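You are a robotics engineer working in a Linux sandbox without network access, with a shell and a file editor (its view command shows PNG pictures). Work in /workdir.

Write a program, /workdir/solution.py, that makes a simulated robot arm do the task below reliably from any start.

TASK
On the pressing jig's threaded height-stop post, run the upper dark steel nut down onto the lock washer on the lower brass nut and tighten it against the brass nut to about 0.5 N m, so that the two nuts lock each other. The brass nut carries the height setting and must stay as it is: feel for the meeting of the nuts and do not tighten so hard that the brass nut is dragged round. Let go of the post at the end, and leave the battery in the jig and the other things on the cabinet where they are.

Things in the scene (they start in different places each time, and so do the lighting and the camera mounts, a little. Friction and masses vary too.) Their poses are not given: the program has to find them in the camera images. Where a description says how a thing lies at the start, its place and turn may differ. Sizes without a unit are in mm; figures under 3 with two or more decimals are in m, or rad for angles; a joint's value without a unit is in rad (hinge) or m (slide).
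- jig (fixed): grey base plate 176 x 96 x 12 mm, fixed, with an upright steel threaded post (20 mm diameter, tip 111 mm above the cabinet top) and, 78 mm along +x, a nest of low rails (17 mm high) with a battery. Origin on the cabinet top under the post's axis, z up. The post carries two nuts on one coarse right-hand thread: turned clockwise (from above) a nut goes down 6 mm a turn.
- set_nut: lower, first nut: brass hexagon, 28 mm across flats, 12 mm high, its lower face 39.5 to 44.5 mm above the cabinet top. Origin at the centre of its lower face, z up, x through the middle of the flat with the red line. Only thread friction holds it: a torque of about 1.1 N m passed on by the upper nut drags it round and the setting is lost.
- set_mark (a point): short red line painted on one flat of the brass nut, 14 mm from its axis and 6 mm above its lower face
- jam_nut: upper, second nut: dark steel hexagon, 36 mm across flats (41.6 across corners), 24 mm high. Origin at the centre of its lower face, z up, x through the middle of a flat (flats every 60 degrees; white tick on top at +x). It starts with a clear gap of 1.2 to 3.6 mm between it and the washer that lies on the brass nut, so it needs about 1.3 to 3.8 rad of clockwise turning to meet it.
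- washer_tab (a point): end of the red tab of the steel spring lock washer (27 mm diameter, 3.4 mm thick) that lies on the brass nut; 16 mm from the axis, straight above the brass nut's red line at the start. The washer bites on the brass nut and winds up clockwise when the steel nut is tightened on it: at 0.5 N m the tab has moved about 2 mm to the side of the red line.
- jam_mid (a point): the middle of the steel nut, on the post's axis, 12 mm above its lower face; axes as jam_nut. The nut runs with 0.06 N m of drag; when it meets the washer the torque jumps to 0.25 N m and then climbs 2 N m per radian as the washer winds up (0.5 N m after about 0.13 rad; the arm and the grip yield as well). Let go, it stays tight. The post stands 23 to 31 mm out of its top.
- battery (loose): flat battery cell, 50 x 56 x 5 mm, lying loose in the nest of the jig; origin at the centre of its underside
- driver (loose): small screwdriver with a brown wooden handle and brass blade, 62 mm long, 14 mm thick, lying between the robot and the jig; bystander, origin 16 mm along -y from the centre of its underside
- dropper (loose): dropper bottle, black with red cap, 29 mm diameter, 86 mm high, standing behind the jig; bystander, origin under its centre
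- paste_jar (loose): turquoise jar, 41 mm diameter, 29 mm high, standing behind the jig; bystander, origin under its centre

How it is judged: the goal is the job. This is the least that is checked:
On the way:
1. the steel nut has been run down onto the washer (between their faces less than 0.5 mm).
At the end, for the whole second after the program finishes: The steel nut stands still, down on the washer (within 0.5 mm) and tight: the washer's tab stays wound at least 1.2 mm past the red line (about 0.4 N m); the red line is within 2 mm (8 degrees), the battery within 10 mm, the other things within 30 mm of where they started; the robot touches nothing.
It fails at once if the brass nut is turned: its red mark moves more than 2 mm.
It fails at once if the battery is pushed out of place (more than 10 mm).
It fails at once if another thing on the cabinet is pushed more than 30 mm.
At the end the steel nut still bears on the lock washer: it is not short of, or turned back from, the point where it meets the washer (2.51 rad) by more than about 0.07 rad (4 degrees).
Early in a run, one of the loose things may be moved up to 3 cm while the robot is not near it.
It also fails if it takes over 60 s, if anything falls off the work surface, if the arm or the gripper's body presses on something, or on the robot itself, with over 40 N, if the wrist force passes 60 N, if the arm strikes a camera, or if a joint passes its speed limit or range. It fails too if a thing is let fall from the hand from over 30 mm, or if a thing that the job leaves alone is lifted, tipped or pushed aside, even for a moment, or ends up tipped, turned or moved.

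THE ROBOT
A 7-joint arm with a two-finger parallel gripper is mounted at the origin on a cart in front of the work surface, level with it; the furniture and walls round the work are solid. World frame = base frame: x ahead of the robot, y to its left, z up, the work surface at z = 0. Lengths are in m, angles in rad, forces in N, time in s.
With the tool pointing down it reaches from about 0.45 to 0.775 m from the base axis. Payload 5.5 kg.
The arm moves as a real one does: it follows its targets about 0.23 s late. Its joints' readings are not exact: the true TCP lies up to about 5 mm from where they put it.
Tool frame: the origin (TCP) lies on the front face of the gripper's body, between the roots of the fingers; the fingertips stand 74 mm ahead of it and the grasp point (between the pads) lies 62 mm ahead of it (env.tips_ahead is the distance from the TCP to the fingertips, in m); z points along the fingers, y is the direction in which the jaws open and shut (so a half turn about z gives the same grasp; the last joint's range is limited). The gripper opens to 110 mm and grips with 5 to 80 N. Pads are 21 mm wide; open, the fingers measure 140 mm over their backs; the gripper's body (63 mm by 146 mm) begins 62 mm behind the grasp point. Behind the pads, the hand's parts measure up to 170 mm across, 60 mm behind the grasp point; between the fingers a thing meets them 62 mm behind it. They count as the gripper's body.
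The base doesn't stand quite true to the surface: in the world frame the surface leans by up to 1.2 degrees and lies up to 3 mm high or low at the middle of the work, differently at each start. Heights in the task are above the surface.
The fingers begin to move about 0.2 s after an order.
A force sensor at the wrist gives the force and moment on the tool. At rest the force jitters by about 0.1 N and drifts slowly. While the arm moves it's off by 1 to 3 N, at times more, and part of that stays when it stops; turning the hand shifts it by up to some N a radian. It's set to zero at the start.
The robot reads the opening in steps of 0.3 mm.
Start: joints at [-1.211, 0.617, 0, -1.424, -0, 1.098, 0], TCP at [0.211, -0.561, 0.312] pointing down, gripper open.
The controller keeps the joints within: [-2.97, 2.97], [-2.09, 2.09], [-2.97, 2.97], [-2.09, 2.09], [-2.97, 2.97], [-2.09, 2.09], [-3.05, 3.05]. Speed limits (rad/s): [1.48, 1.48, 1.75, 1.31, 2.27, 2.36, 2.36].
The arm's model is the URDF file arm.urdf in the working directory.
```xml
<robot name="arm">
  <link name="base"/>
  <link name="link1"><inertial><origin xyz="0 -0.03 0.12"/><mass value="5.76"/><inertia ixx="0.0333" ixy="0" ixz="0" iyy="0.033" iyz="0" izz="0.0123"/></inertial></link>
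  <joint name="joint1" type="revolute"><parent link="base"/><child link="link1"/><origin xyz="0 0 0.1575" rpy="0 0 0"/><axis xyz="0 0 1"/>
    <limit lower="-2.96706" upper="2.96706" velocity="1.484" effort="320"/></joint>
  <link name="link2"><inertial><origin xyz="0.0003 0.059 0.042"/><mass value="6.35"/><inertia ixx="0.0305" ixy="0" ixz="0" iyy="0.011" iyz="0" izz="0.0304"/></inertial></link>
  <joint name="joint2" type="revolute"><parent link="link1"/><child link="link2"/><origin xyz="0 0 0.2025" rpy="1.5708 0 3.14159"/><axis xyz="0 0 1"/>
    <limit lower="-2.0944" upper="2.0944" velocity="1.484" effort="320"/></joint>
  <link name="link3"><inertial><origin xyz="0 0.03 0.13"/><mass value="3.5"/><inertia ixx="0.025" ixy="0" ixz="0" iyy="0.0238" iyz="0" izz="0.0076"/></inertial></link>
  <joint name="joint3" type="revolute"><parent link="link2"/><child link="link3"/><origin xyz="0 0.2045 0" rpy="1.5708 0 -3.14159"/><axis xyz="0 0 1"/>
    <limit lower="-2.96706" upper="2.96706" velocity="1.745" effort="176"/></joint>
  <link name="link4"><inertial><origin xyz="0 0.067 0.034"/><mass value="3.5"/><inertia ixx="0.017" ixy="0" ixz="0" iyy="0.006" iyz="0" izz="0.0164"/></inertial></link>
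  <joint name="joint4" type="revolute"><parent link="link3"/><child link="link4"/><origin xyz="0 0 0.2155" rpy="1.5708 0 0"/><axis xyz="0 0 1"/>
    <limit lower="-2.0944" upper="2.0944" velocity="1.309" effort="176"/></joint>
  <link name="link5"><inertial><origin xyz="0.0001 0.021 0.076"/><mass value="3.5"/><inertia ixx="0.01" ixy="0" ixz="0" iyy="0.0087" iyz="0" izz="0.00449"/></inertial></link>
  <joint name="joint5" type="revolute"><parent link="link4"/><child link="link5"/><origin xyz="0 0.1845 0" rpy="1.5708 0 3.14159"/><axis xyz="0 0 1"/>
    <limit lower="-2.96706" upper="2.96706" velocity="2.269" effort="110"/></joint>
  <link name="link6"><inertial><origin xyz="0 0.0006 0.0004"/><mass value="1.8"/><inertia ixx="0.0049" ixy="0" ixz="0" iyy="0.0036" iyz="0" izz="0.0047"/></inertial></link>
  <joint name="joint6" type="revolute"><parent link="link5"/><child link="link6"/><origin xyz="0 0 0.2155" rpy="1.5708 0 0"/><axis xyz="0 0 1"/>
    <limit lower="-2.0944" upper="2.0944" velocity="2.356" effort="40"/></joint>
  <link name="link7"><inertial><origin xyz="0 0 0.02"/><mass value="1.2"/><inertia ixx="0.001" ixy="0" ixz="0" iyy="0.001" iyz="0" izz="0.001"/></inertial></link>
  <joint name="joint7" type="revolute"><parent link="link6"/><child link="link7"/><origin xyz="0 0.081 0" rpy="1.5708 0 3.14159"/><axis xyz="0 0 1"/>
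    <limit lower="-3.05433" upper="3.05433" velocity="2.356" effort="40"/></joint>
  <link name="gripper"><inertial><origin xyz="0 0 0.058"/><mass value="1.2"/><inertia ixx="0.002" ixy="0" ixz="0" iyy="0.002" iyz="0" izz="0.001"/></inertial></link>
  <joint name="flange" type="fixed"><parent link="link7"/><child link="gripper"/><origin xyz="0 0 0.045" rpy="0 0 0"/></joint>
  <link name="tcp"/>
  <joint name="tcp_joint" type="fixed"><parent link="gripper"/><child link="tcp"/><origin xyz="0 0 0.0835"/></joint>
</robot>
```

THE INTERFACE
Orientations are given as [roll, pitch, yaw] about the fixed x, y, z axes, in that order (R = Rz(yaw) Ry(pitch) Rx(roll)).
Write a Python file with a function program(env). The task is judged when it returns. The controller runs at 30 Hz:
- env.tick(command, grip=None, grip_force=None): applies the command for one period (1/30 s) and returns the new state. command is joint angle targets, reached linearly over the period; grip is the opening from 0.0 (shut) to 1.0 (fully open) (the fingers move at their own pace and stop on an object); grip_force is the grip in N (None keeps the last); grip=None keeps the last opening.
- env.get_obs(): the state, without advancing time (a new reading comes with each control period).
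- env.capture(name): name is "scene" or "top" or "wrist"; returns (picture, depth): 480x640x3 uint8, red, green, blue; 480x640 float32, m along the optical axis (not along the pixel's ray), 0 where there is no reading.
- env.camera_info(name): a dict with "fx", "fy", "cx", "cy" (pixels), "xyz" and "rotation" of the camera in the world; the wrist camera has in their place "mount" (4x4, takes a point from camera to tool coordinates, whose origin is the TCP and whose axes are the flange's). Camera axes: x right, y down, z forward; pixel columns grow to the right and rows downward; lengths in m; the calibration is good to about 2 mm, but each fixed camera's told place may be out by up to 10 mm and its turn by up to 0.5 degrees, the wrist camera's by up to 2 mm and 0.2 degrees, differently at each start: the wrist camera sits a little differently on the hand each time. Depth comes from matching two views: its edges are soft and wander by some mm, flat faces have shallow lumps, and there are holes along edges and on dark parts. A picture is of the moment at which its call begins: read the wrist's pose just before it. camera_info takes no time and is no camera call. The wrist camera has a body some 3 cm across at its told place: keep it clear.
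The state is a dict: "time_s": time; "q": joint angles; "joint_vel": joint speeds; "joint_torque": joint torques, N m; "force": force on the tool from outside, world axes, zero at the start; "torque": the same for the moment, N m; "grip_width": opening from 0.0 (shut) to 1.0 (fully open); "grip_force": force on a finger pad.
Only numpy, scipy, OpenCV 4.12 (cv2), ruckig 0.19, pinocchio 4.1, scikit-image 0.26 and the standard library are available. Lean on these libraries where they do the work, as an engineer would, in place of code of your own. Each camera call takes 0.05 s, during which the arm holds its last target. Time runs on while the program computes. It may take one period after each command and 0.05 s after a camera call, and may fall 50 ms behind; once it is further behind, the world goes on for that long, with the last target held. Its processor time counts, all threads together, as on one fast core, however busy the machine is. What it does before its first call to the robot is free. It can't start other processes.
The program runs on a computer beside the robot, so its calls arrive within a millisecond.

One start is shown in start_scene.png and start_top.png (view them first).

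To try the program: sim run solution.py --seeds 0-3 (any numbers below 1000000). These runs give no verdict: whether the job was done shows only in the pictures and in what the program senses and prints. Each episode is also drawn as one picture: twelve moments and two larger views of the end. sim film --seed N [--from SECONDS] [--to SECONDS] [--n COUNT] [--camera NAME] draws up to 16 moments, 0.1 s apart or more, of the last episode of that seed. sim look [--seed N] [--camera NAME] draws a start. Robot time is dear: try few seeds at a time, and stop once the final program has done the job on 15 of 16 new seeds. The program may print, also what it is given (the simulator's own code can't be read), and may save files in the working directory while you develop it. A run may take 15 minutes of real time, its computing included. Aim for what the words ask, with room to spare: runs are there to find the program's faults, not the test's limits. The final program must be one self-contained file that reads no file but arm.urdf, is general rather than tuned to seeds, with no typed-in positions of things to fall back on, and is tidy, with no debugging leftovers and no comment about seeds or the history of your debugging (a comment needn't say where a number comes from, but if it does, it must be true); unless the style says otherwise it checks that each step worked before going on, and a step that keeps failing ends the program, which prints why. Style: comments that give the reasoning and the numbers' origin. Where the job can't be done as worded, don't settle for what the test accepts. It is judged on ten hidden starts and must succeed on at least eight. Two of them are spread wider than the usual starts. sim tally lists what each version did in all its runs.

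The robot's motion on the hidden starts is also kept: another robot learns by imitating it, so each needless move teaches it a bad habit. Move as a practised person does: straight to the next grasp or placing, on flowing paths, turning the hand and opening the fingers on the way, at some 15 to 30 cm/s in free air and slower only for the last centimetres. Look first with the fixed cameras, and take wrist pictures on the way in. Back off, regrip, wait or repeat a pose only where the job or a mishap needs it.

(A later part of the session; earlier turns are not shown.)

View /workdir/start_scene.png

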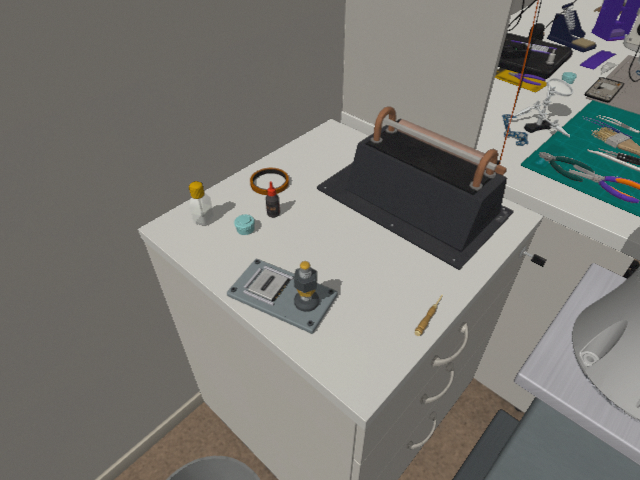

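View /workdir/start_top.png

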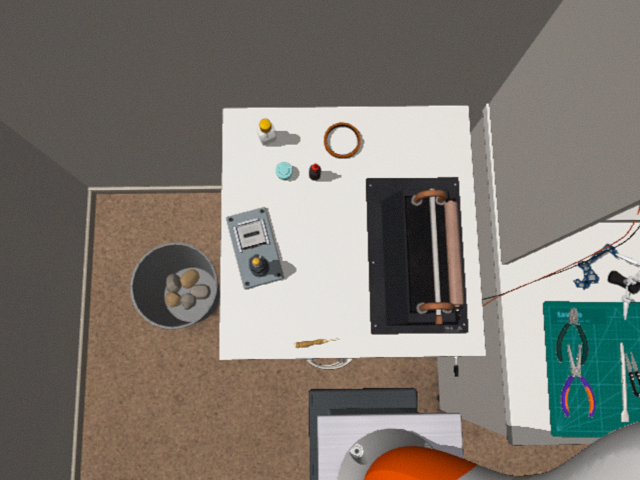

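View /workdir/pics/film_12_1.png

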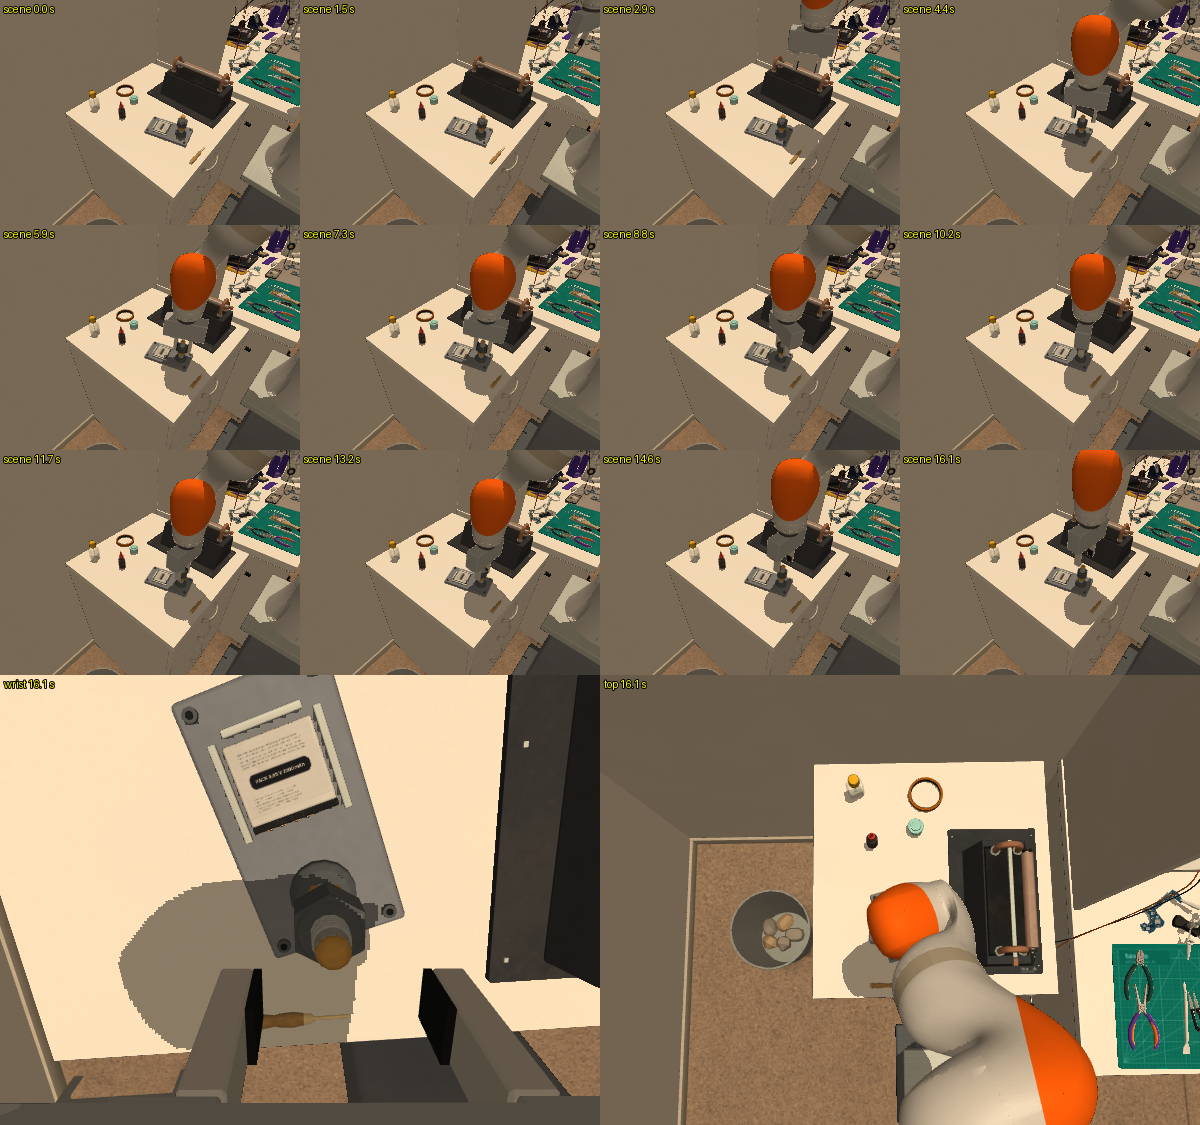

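```bash
cd /workdir; cat > solution.py <<'E'
"""Run the steel jam nut down its post and lock it against the brass nut at 0.5 N m.

A fixed camera finds the post, the wrist camera measures the nut on the way in, and the
hand grips two flats from above.  The last joint is wound back during the approach, so one
stroke of it covers the whole run-down; the wrist sensor feels the meeting and the
tightening.  Units: m, rad, N, s.  "Spin" is the last joint's angle: with the hand pointing
down, it grows clockwise as seen from above.
"""
from collections import deque, namedtuple

import cv2
import numpy as np
import pinocchio as pin
import ruckig
from scipy import ndimage
from scipy.interpolate import BSpline
from scipy.optimize import least_squares
from scipy.spatial.transform import Rotation

# The robot, from its description.
DT = 1 / 30
FULL_OPENING = 0.110
GRASP_AHEAD = 0.062
SPIN_END = 2.95                 # 0.1 short of the controller's limit

# The jig and its nuts, from the task.
PLATE_HEIGHT = 0.012
POST_HEIGHT = 0.111
POST_RADIUS = 0.010
NUT_FLATS = 0.036
NUT_HEIGHT = 0.024
NUT_TOP = POST_HEIGHT - 0.027   # nominal: the post stands 23 to 31 mm out of the nut
FLAT_STEP = np.pi / 3
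LEAD = 0.006 / (2 * np.pi)      # descent per radian
WASHER_RATE = 2.0               # N m per radian
TIGHT = 0.5                     # N m; the brass nut would be dragged at 1.1

# The way in.  The depth pictures show a wall's corner 0.55 m from the base axis and a press
# 0.19 m high between the start and the jig.  With a hand 0.1 m in radius, this swing clears
# each by 4 cm or more, and the elbow stays inside its range.
SWING_REACH = 0.41
SWING_HEIGHT = 0.26
FREE_SPEED = 0.28
HOVER = 0.07                    # this far above the grasp the fingertips clear the post by 15 mm
LOOKS = (0.21, 0.16, 0.11, 0.075)   # path left to go at each wrist picture
OPENING = 0.060                 # 9 mm each side of the nut's corners, whatever its turn
GRASP_DEPTH = 0.011             # under the nut's top: the fingertips end 1 mm above its lower face
WOUND_BACK = -1.45              # leaves a 4.4 rad stroke; the widest gap needs 3.8 + 0.13
BUMP_FORCE = 15.0               # well over the sensor's error in motion, well under 40 N

# Gripping and turning.
TOUCH_GRIP = 15.0               # light, while one finger may still arrive before the other
TURN_GRIP = 40.0                # on a 21 mm flat it holds 0.8 N m even without friction
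# The arm runs 0.23 s late, so at this rate it has 0.13 rad still to come when the nuts
# meet: the very angle that winds the washer up to 0.5 N m.
RUN_RATE = 0.55
# Give, in m/s per N.  The gripped post measured about 13 N/mm sideways and is stiffer along
# its axis; these gains stay calm with the arm's delay.
SIDE_GIVE, AXIAL_GIVE = 2e-4, 0.5e-4
BIND_FORCE = 35.0               # the wrist may bear 60 N
ATTEMPTS = 3

# The centre of the nut's top face, the post's direction, and the bearing of a flat's normal.
Nut = namedtuple("Nut", "top up yaw")


class Failure(Exception):
    """A step did not work; the message says why."""


def ticks(seconds):
    return range(round(seconds / DT))


def wrap_flats(angle):
    """The smallest turn that is the same as this one to a hexagon."""
    return (angle + FLAT_STEP / 2) % FLAT_STEP - FLAT_STEP / 2


# ---------------------------------------------------------------- the arm

class Glide:
    """Jerk-limited motion towards a goal that may change on the way."""

    def __init__(self, start, acceleration, jerk):
        self.position = np.atleast_1d(start).astype(float)
        self.count = len(self.position)
        self.generator = ruckig.Ruckig(self.count, DT)
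        self.input = ruckig.InputParameter(self.count)
        self.output = ruckig.OutputParameter(self.count)
        self.input.current_position = self.each(start)
        self.input.max_acceleration = self.each(acceleration)
        self.input.max_jerk = self.each(jerk)
        self.done = False

    def each(self, value):
        return np.broadcast_to(value, self.count).astype(float).tolist()

    def step(self, goal, speed):
        self.input.target_position = self.each(goal)
        self.input.max_velocity = self.each(speed)
        self.done = self.generator.update(self.input, self.output) == ruckig.Result.Finished
        self.output.pass_to_input(self.input)
        self.position = np.array(self.output.new_position)
        return self.position


class Arm:
    """Commands the grasp point, the hand's backward axis ("up") and the spin."""

    PLACING_JOINTS = [0, 1, 3, 4, 5]    # joint 3 stays put, which keeps the elbow up

    def __init__(self, env):
        self.model = pin.buildModelFromUrdf("arm.urdf")
        self.data = self.model.createData()
        self.tcp = self.model.getFrameId("tcp")
        self.env = env
        self.obs = env.get_obs()
        self.q = np.array(self.obs["q"])
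        self.point = self.grasp_point(self.q)
        self.up = -self.pose(self.q)[:3, 2]

    @property
    def spin(self):
        return self.q[6]

    @property
    def width(self):
        return self.obs["grip_width"] * FULL_OPENING

    @property
    def wrench(self):
        return np.r_[self.obs["force"], self.obs["torque"]]

    @property
    def lag(self):
        """How far the grasp point still is from its target."""
        return np.linalg.norm(self.grasp_point(self.obs["q"]) - self.point)

    def pose(self, q):
        pin.framesForwardKinematics(self.model, self.data, np.asarray(q))
        return self.data.oMf[self.tcp].homogeneous.copy()

    def grasp_point(self, q):
        return self.pose(q)[:3] @ [0, 0, GRASP_AHEAD, 1]

    def solve(self, point, up, spin):
        """Newton's method from the last command."""
        q = self.q.copy()
        q[6] = spin
        for _ in range(30):
            pose = self.pose(q)
            error = np.r_[point + GRASP_AHEAD * up - pose[:3, 3], np.cross(up, pose[:3, 2])[:2]]
            if np.abs(error).max() < 1e-6:
                if np.all(np.abs(q) < self.model.upperPositionLimit - 0.005):
                    return q
                break
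            jacobian = pin.computeFrameJacobian(self.model, self.data, q, self.tcp,
                                                pin.LOCAL_WORLD_ALIGNED)
            step = np.linalg.solve(jacobian[:5, self.PLACING_JOINTS], error)
            q[self.PLACING_JOINTS] += np.clip(step, -0.3, 0.3)
        raise Failure(f"the arm cannot reach {point.round(3)}")

    def command(self, point, up, spin, opening=None, grip_force=None):
        self.q = self.solve(point, up, spin)
        self.point, self.up = point, up
        grip = None if opening is None else opening / FULL_OPENING
        self.obs = self.env.tick(self.q, grip, grip_force)

    def hold(self, opening=None, grip_force=None):
        self.command(self.point, self.up, self.spin, opening, grip_force)


# ---------------------------------------------------------------- seeing

def pixel_rays(info, window):
    """Rays of unit depth, in camera axes, through a slice of the picture."""
    v, u = np.mgrid[window]
    return np.stack([(u - info["cx"]) / info["fx"], (v - info["cy"]) / info["fy"],
                     np.ones(u.shape)], -1)


def cloud(depth, info, camera, stride):
    window = np.s_[0:depth.shape[0]:stride, 0:depth.shape[1]:stride]
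    points = pixel_rays(info, window) * depth[window][..., None]
    return points[depth[window] > 0] @ camera[:3, :3].T + camera[:3, 3]


def fit_surface(points, level):
    """Fit z = a x + b y + c; the narrowing band sheds whatever stands on the surface."""
    rows = np.c_[points[:, :2], np.ones(len(points))]
    plane = np.array([0.0, 0.0, level])
    for band in (0.010, 0.006, 0.004, 0.003, 0.002):
        near = np.abs(rows @ plane - points[:, 2]) < band
        plane = np.linalg.lstsq(rows[near], points[near, 2], rcond=None)[0]
    return plane


def spot_post(env, name):
    """The post's foot as one fixed camera sees it (good to some 2 cm), or None.

    The post is the slim thing of the right height that has the base plate all round it;
    bottles of a like height stand on the bare surface.
    """
    info = env.camera_info(name)
    camera = np.eye(4)
    camera[:3, :3] = Rotation.from_euler("xyz", info["rotation"]).as_matrix()
    camera[:3, 3] = info["xyz"]
    points = cloud(env.capture(name)[1], info, camera, 1)
    # Keep what lies ahead of the cart, within reach and off the floor.
    points = points[(points[:, 0] > 0.25) & (np.hypot(points[:, 0], points[:, 1]) < 0.85)
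                    & (points[:, 2] > -0.05)]
    plane = fit_surface(points[::7], np.median(points[np.abs(points[:, 2]) < 0.03, 2]))
    height = points[:, 2] - points[:, :2] @ plane[:2] - plane[2]

    tall = height > NUT_TOP - 0.02
    cells = ((points[tall, :2] - points[:, :2].min(0)) / 0.006).astype(int)
    grid = np.zeros(cells.max(0) + 1, bool)
    grid[tuple(cells.T)] = True
    labels = ndimage.label(grid, np.ones((3, 3)))[0][tuple(cells.T)]

    best, foot = 0.3, None      # the post scores about 0.7, bottles under 0.1
    for label in np.flatnonzero(np.bincount(labels) >= 25):
        blob = points[tall][labels == label, :2]
        peak = np.percentile(height[tall][labels == label], 97)
        if np.ptp(blob, axis=0).max() > 0.09 or abs(peak - POST_HEIGHT) > 0.02:
            continue
        xy = np.median(blob, 0)
        distance = np.hypot(*(points[:, :2] - xy).T)
        ring = height[(distance > 0.030) & (distance < 0.045)]
        on_plate = np.mean(np.abs(ring - PLATE_HEIGHT) < 0.006)
        if on_plate > best:
            best, foot = on_plate, np.r_[xy, xy @ plane[:2] + plane[2]]
    return foot


def find_post(env):
    for name in ("top", "scene") * 2:
        foot = spot_post(env, name)
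        if foot is not None:
            return foot
    raise Failure("neither fixed camera shows the post")


def fit_hexagon(eye, rays, centre, top):
    """Fit nut and post so that the outline's rays just graze them: (x, y, yaw) or None.

    A fourth unknown takes up the swelling or shrinking of the soft depth edge.
    """
    def crossings(low, high):
        return eye[:2] + (rays[:, :2] / rays[:, 2:])[:, None] * (
            np.linspace(low, high, 7)[:, None] - eye[2])

    past_nut = crossings(top - NUT_HEIGHT + 0.001, top - 0.001)
    past_post = crossings(top, POST_HEIGHT - 0.002)

    def miss_mm(guess):
        normals = guess[2] + FLAT_STEP * np.arange(3)
        nut = np.abs((past_nut - guess[:2]) @ np.array([np.cos(normals), np.sin(normals)]))
        nut = nut.max(-1).min(-1) - NUT_FLATS / 2
        post = np.linalg.norm(past_post - guess[:2], axis=-1).min(-1) - POST_RADIUS
        return 1000 * (np.minimum(nut, post) - guess[3])

    start = min((np.r_[centre, yaw, 0] for yaw in np.arange(12) * FLAT_STEP / 12),
                key=lambda guess: np.abs(miss_mm(guess)).mean())
    fit = least_squares(miss_mm, start, loss="soft_l1", f_scale=0.4, ftol=1e-4, max_nfev=15,
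                        x_scale=[1e-3, 1e-3, 0.05, 1e-3])
    # A true fit misses by about 0.4 mm and shrinks by about as much.
    if np.median(np.abs(fit.fun)) > 0.9 or abs(fit.x[3]) > 0.0015:
        return None
    return fit.x[:3]


def measure_nut(depth, info, camera, foot):
    """The nut from one wrist depth picture, or None.

    Depth is used because the dark nut has little contrast in the hand's shadow.
    """
    points = cloud(depth, info, camera, 6) - foot
    points = points[(np.hypot(points[:, 0], points[:, 1]) < 0.2) & (np.abs(points[:, 2]) < 0.03)]
    if len(points) < 300:
        return None
    # The post stands square to the leaning surface: go on in the surface's own frame.
    plane = fit_surface(points, np.percentile(points[:, 2], 30))
    up = np.r_[-plane[:2], 1.0]
    up /= np.linalg.norm(up)
    if up[2] < np.cos(np.radians(2.5)):     # twice the stated lean
        return None
    surface = np.eye(4)
    surface[:3, :3] = Rotation.align_vectors(up, [0, 0, 1])[0].as_matrix()
    surface[:3, 3] = foot + [0, 0, plane[2]]
    camera = np.linalg.inv(surface) @ camera
    eye = camera[:3, 3]

    # Cut out 55 mm round the expected nut, and fill the holes from their nearest readings.
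    x, y, z = camera[:3, :3].T @ ([0, 0, NUT_TOP] - eye)
    u, v = int(info["cx"] + info["fx"] * x / z), int(info["cy"] + info["fy"] * y / z)
    half, (rows, columns) = int(info["fx"] * 0.055 / z), depth.shape
    if not (0 < u < columns and 0 < v < rows):
        return None
    window = np.s_[max(v - half, 0):min(v + half, rows), max(u - half, 0):min(u + half, columns)]
    nearest = ndimage.distance_transform_edt(depth[window] == 0, return_distances=False,
                                             return_indices=True)
    rays = pixel_rays(info, window) @ camera[:3, :3].T
    points = eye + rays * depth[window][tuple(nearest)][..., None]
    xy, height = points[..., :2], points[..., 2]

    tip = (np.abs(height - POST_HEIGHT) < 0.004) & (np.linalg.norm(xy, axis=-1) < 0.045)
    if tip.sum() < 50:
        return None
    centre = np.median(xy[tip], 0)
    radius = np.linalg.norm(xy - centre, axis=-1)
    face = (radius > 0.012) & (radius < 0.017) & (np.abs(height - NUT_TOP) < 0.010)
    if face.sum() < 30:
        return None
    top = np.median(height[face])

    # 48 mm is about half-way down the soft edge between the nut and the plate.
    mask = (height > 0.048) & (height < POST_HEIGHT + 0.01) & (radius < 0.04)
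    contours = cv2.findContours(mask.astype(np.uint8), cv2.RETR_EXTERNAL, cv2.CHAIN_APPROX_NONE)[0]
    outline = max(contours, key=len)[::2, 0]
    fit = fit_hexagon(eye, rays[outline[:, 1], outline[:, 0]], centre, top)
    if fit is None:
        return None
    return Nut(surface[:3] @ [fit[0], fit[1], top, 1], up, fit[2])


def look(arm, foot):
    info = arm.env.camera_info("wrist")
    camera = arm.pose(arm.env.get_obs()["q"]) @ info["mount"]
    return measure_nut(arm.env.capture("wrist")[1], info, camera, foot)


def merge(views):
    """One estimate, and whether a second picture confirms it.

    The place comes from the last view, taken nearest the grasp, where the arm's own errors
    cancel best.  The yaw scatters by about 2 degrees and is averaged.
    """
    last = views[-1]
    turns = [wrap_flats(view.yaw - last.yaw) for view in views
             if np.linalg.norm(view.top - last.top) < 0.005]
    turns = [turn for turn in turns if abs(turn) < np.radians(8)]
    return last._replace(yaw=last.yaw + np.mean(turns)), len(turns) >= 2


# ---------------------------------------------------------------- the steps

def swing_path(start, goal):
    """One curve: in towards the base, round past the wall, over the press and down the post.

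    A B-spline in bearing, reach and height never leaves the range of its control points,
    so it cannot come nearer the base than the elbow allows.
    """
    bearing0, reach0 = np.arctan2(start[1], start[0]), np.hypot(*start[:2])
    bearing1, reach1 = np.arctan2(goal[1], goal[0]), np.hypot(*goal[:2])
    controls = np.array([
        [bearing0, reach0, start[2]],
        [bearing0 + 0.2, SWING_REACH + 0.05, SWING_HEIGHT],
        [bearing0 + 0.5, SWING_REACH, SWING_HEIGHT],
        [bearing0 + 0.95, SWING_REACH, SWING_HEIGHT],
        [bearing1 - 0.15, 0.25 * SWING_REACH + 0.75 * reach1, SWING_HEIGHT],
        [bearing1, reach1, SWING_HEIGHT - 0.03],
        [bearing1, reach1, goal[2] + 0.10],
        [bearing1, reach1, goal[2] + 0.05],
        [bearing1, reach1, goal[2]]])
    knots = np.r_[0, 0, 0, np.linspace(0, 1, len(controls) - 2), 1, 1, 1]
    bearing, reach, z = BSpline(knots, controls, 3)(np.linspace(0, 1, 800)).T
    return np.c_[reach * np.cos(bearing), reach * np.sin(bearing), z]


def aligned_spin(arm, point, nut, near):
    """The spin nearest to a given one at which the jaws face two flats."""
    jaws = arm.pose(arm.solve(point, nut.up, near))[:3, 1]
    return near + wrap_flats(np.arctan2(jaws[1], jaws[0]) - nut.yaw)


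def reach_nut(arm, path, foot):
    """Follow the path without stopping, bending its end onto the nut as pictures come in."""
    run = np.r_[0, np.cumsum(np.linalg.norm(np.diff(path, axis=0), axis=1))]
    length = run[-1]
    along = Glide(0.0, 0.5, 2.5)
    shift = Glide(np.zeros(3), 0.25, 2.0)
    lean = Glide(arm.up[:2], 0.4, 3.0)
    spin = Glide(arm.spin, 3.0, 20.0)
    shift_goal, lean_goal, spin_goal = np.zeros(3), arm.up[:2], WOUND_BACK
    # Spread the winding back over the way, so that it flows into the final alignment.
    spin_speed = np.clip(abs(WOUND_BACK - arm.spin) * FREE_SPEED / (length - 0.05), 0.3, 1.2)
    looks, views, confirmed, waited = [d for d in LOOKS if d < length], [], False, 0

    for _ in ticks(12):
        left = length - along.position[0]
        # The fingers pass the post's tip only once the nut is known and the hand is over it.
        ready = confirmed and np.linalg.norm(shift.position - shift_goal) < 0.02 \
            and abs(spin.position[0] - spin_goal) < FLAT_STEP + 0.2
        speed = FREE_SPEED if left > 0.17 else 0.15 if left > 0.06 else 0.08
        s = along.step(length if ready else max(length - HOVER, along.position[0]), speed)[0]
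        point = [np.interp(s, run, axis) for axis in path.T] + shift.step(shift_goal, 0.06)
        tilt = lean.step(lean_goal, 0.1)
        arm.command(point, np.r_[tilt, np.sqrt(1 - tilt @ tilt)],
                    spin.step(spin_goal, spin_speed)[0], OPENING)
        if np.linalg.norm(arm.obs["force"]) > BUMP_FORCE:
            raise Failure("the hand touched something on the way to the nut")
        # The fingers take 0.3 s to reach the nut, in which the arm makes up the last 3 mm.
        if ready and along.done and shift.done and lean.done and spin.done and arm.lag < 0.003:
            return

        due = bool(looks) and left < looks[0]
        if due:
            looks.pop(0)
        elif along.done and not confirmed:
            waited += 1
            due = waited % 6 == 0
            if waited * DT > 1.5:
                raise Failure("the wrist camera could not measure the nut")
        view = look(arm, foot) if due else None
        if view is not None:
            views.append(view)
            nut, agreed = merge(views)
            if agreed or not confirmed:     # a stray view does not overrule confirmed ones
                grasp = nut.top - GRASP_DEPTH * nut.up
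                # The first choice of flats lies beyond WOUND_BACK, so the hand turns one way only.
                near = spin_goal if len(views) > 1 else WOUND_BACK - FLAT_STEP / 2
                spin_goal, spin_speed = aligned_spin(arm, grasp, nut, near), 1.2
                shift_goal, lean_goal, confirmed = grasp - path[-1], nut.up[:2], agreed
    raise Failure("the arm did not arrive at the nut")


def follow_nut(arm, zero, rate, grip_force):
    """One period on the nut: turn, sink with the thread, and give way to the fixed post."""
    force = (arm.wrench - zero)[:3]
    size = np.linalg.norm(force)
    if size > BIND_FORCE:
        raise Failure(f"the hand binds on the post with {size:.0f} N")
    force *= 1 - 1.0 / max(size, 1.0)       # the first newton may be the sensor's own error
    axial = (force @ arm.up) * arm.up
    velocity = SIDE_GIVE * (force - axial) + AXIAL_GIVE * axial - LEAD * rate * arm.up
    arm.command(arm.point + velocity * DT, arm.up, arm.spin + rate * DT, 0.0, grip_force)


def grip_nut(arm):
    """Close on two flats; returns the sensor's zero, read in the 0.2 s before the fingers move."""
    readings = []
    for _ in ticks(0.2):
        arm.hold(0.0, TOUCH_GRIP)
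        readings.append(arm.wrench)
    zero = np.mean(readings[-4:], axis=0)
    for _ in ticks(2):
        follow_nut(arm, zero, 0.0, TOUCH_GRIP)
        if abs(arm.width - NUT_FLATS) < 0.0015 and arm.obs["grip_force"] > TOUCH_GRIP / 2:
            return zero
    raise Failure(f"the jaws closed to {arm.width * 1000:.1f} mm, not onto the flats")


def tighten(arm, zero):
    """Run the nut down and wind the washer up in one stroke; returns the torque reached.

    The arm lags, so stopping at the right torque would overshoot.  Instead the target is
    never sent beyond the angle at which the washer will give that torque.  It never goes
    back either, which would loosen the nut.
    """
    torques, rate = deque(maxlen=4), 0.0
    for _ in ticks(14):                     # the whole stroke takes 10 s at the most
        torque = (arm.wrench - zero)[3:] @ arm.up   # the nut's reaction is anticlockwise
        torques.append(torque)
        angle = arm.obs["q"][6]
        if np.mean(torques) >= TIGHT and arm.spin - angle < 0.015:
            return np.mean(torques)
        if abs(arm.width - NUT_FLATS) > 0.002:
            raise Failure("the jaws slipped on the nut")
        if angle > SPIN_END - 0.02:
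            raise Failure("the wrist's stroke ran out before the nut was tight")
        # Aim 0.03 N m high, so that the approach crosses the mark instead of creeping up to it.
        limit = min(angle + (TIGHT + 0.03 - torque) / WASHER_RATE, SPIN_END)
        rate = np.clip((limit - arm.spin) / 0.1, 0.0, min(RUN_RATE, rate + 2.0 * DT))
        follow_nut(arm, zero, rate, TURN_GRIP)
    raise Failure("the nut did not come tight")


def let_go(arm, rise):
    """Open without turning, then rise along the post."""
    for _ in ticks(1.5):
        arm.hold(OPENING)
        if arm.width > OPENING - 0.012:
            break
    else:
        raise Failure("the jaws did not open")
    start, lift = arm.point, Glide(0.0, 0.6, 4.0)
    for _ in ticks(3):
        arm.command(start + lift.step(rise, 0.2)[0] * arm.up, arm.up, arm.spin)
        if lift.done and arm.lag < 0.003:
            return
    raise Failure("the hand did not come clear of the post")


def lock_nut(arm):
    foot = find_post(arm.env)
    goal = foot + [0, 0, NUT_TOP - GRASP_DEPTH]
    path = swing_path(arm.point, goal)
    for _ in range(ATTEMPTS):
        try:
            reach_nut(arm, path, foot)
            zero = grip_nut(arm)
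            start = arm.spin
            torque = tighten(arm, zero)
        except Failure as reason:
            if np.linalg.norm((arm.point - goal)[:2]) > 0.05:
                raise                       # not over the post yet: starting over would not help
            print(f"Backing off: {reason}.")
            let_go(arm, max(goal[2] + 0.13 - arm.point[2], 0.0))
            if arm.obs["time_s"] > 40:      # another attempt might not fit into the 60 s
                break
            path = np.array([arm.point, [*arm.point[:2], goal[2]]])
        else:
            turned = arm.spin - start
            let_go(arm, HOVER)
            print(f"Nut turned {turned:.2f} rad, tightened to {torque:.2f} N m and let go.")
            return
    raise Failure("the nut is not locked after repeated attempts")


def program(env):
    try:
        lock_nut(Arm(env))
    except Failure as reason:
        print(f"Stopped: {reason}.")
E
cat solution.py wrap.py > dev.py; sim run dev.py --seeds 0,3,4,5 || sim run dev.py --seeds 3-5
```

```text
seed 0: ran (12.17 s, 0.06 s of it while the program computed)
  peaks (forces smoothed over 0.04 s; joint_speed as a share of its limit): {'wrist_N': 5.42, 'joint_speed': 0.45}
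  printed:
    Nut turned 1.88 rad, tightened to 0.51 N m and let go.
    log 0.2962
seed 3: ran (14.01 s, 0.06 s of it while the program computed)
  peaks (forces smoothed over 0.04 s; joint_speed as a share of its limit): {'wrist_N': 6.52, 'joint_speed': 0.45}
  printed:
    Nut turned 2.94 rad, tightened to 0.50 N m and let go.
    log 0.2677
seed 4: ran (11.58 s)
  peaks (forces smoothed over 0.04 s; joint_speed as a share of its limit): {'wrist_N': 4.83, 'joint_speed': 0.45}
  printed:
    Nut turned 1.66 rad, tightened to 0.50 N m and let go.
    log 0.3095
seed 5: ran (13.11 s, 0.06 s of it while the program computed)
  peaks (forces smoothed over 0.04 s; joint_speed as a share of its limit): {'wrist_N': 16.94, 'joint_speed': 0.45}
  printed:
    Nut turned 2.28 rad, tightened to 0.51 N m and let go.
    log 0.2698
seed 0 drawn, picture: /workdir/pics/film_16_0.png
seed 3 drawn, picture: /workdir/pics/film_16_3.png
seed 4 drawn, picture: /workdir/pics/film_16_4.png
seed 5 drawn, picture: /workdir/pics/film_16_5.png
4 run
```

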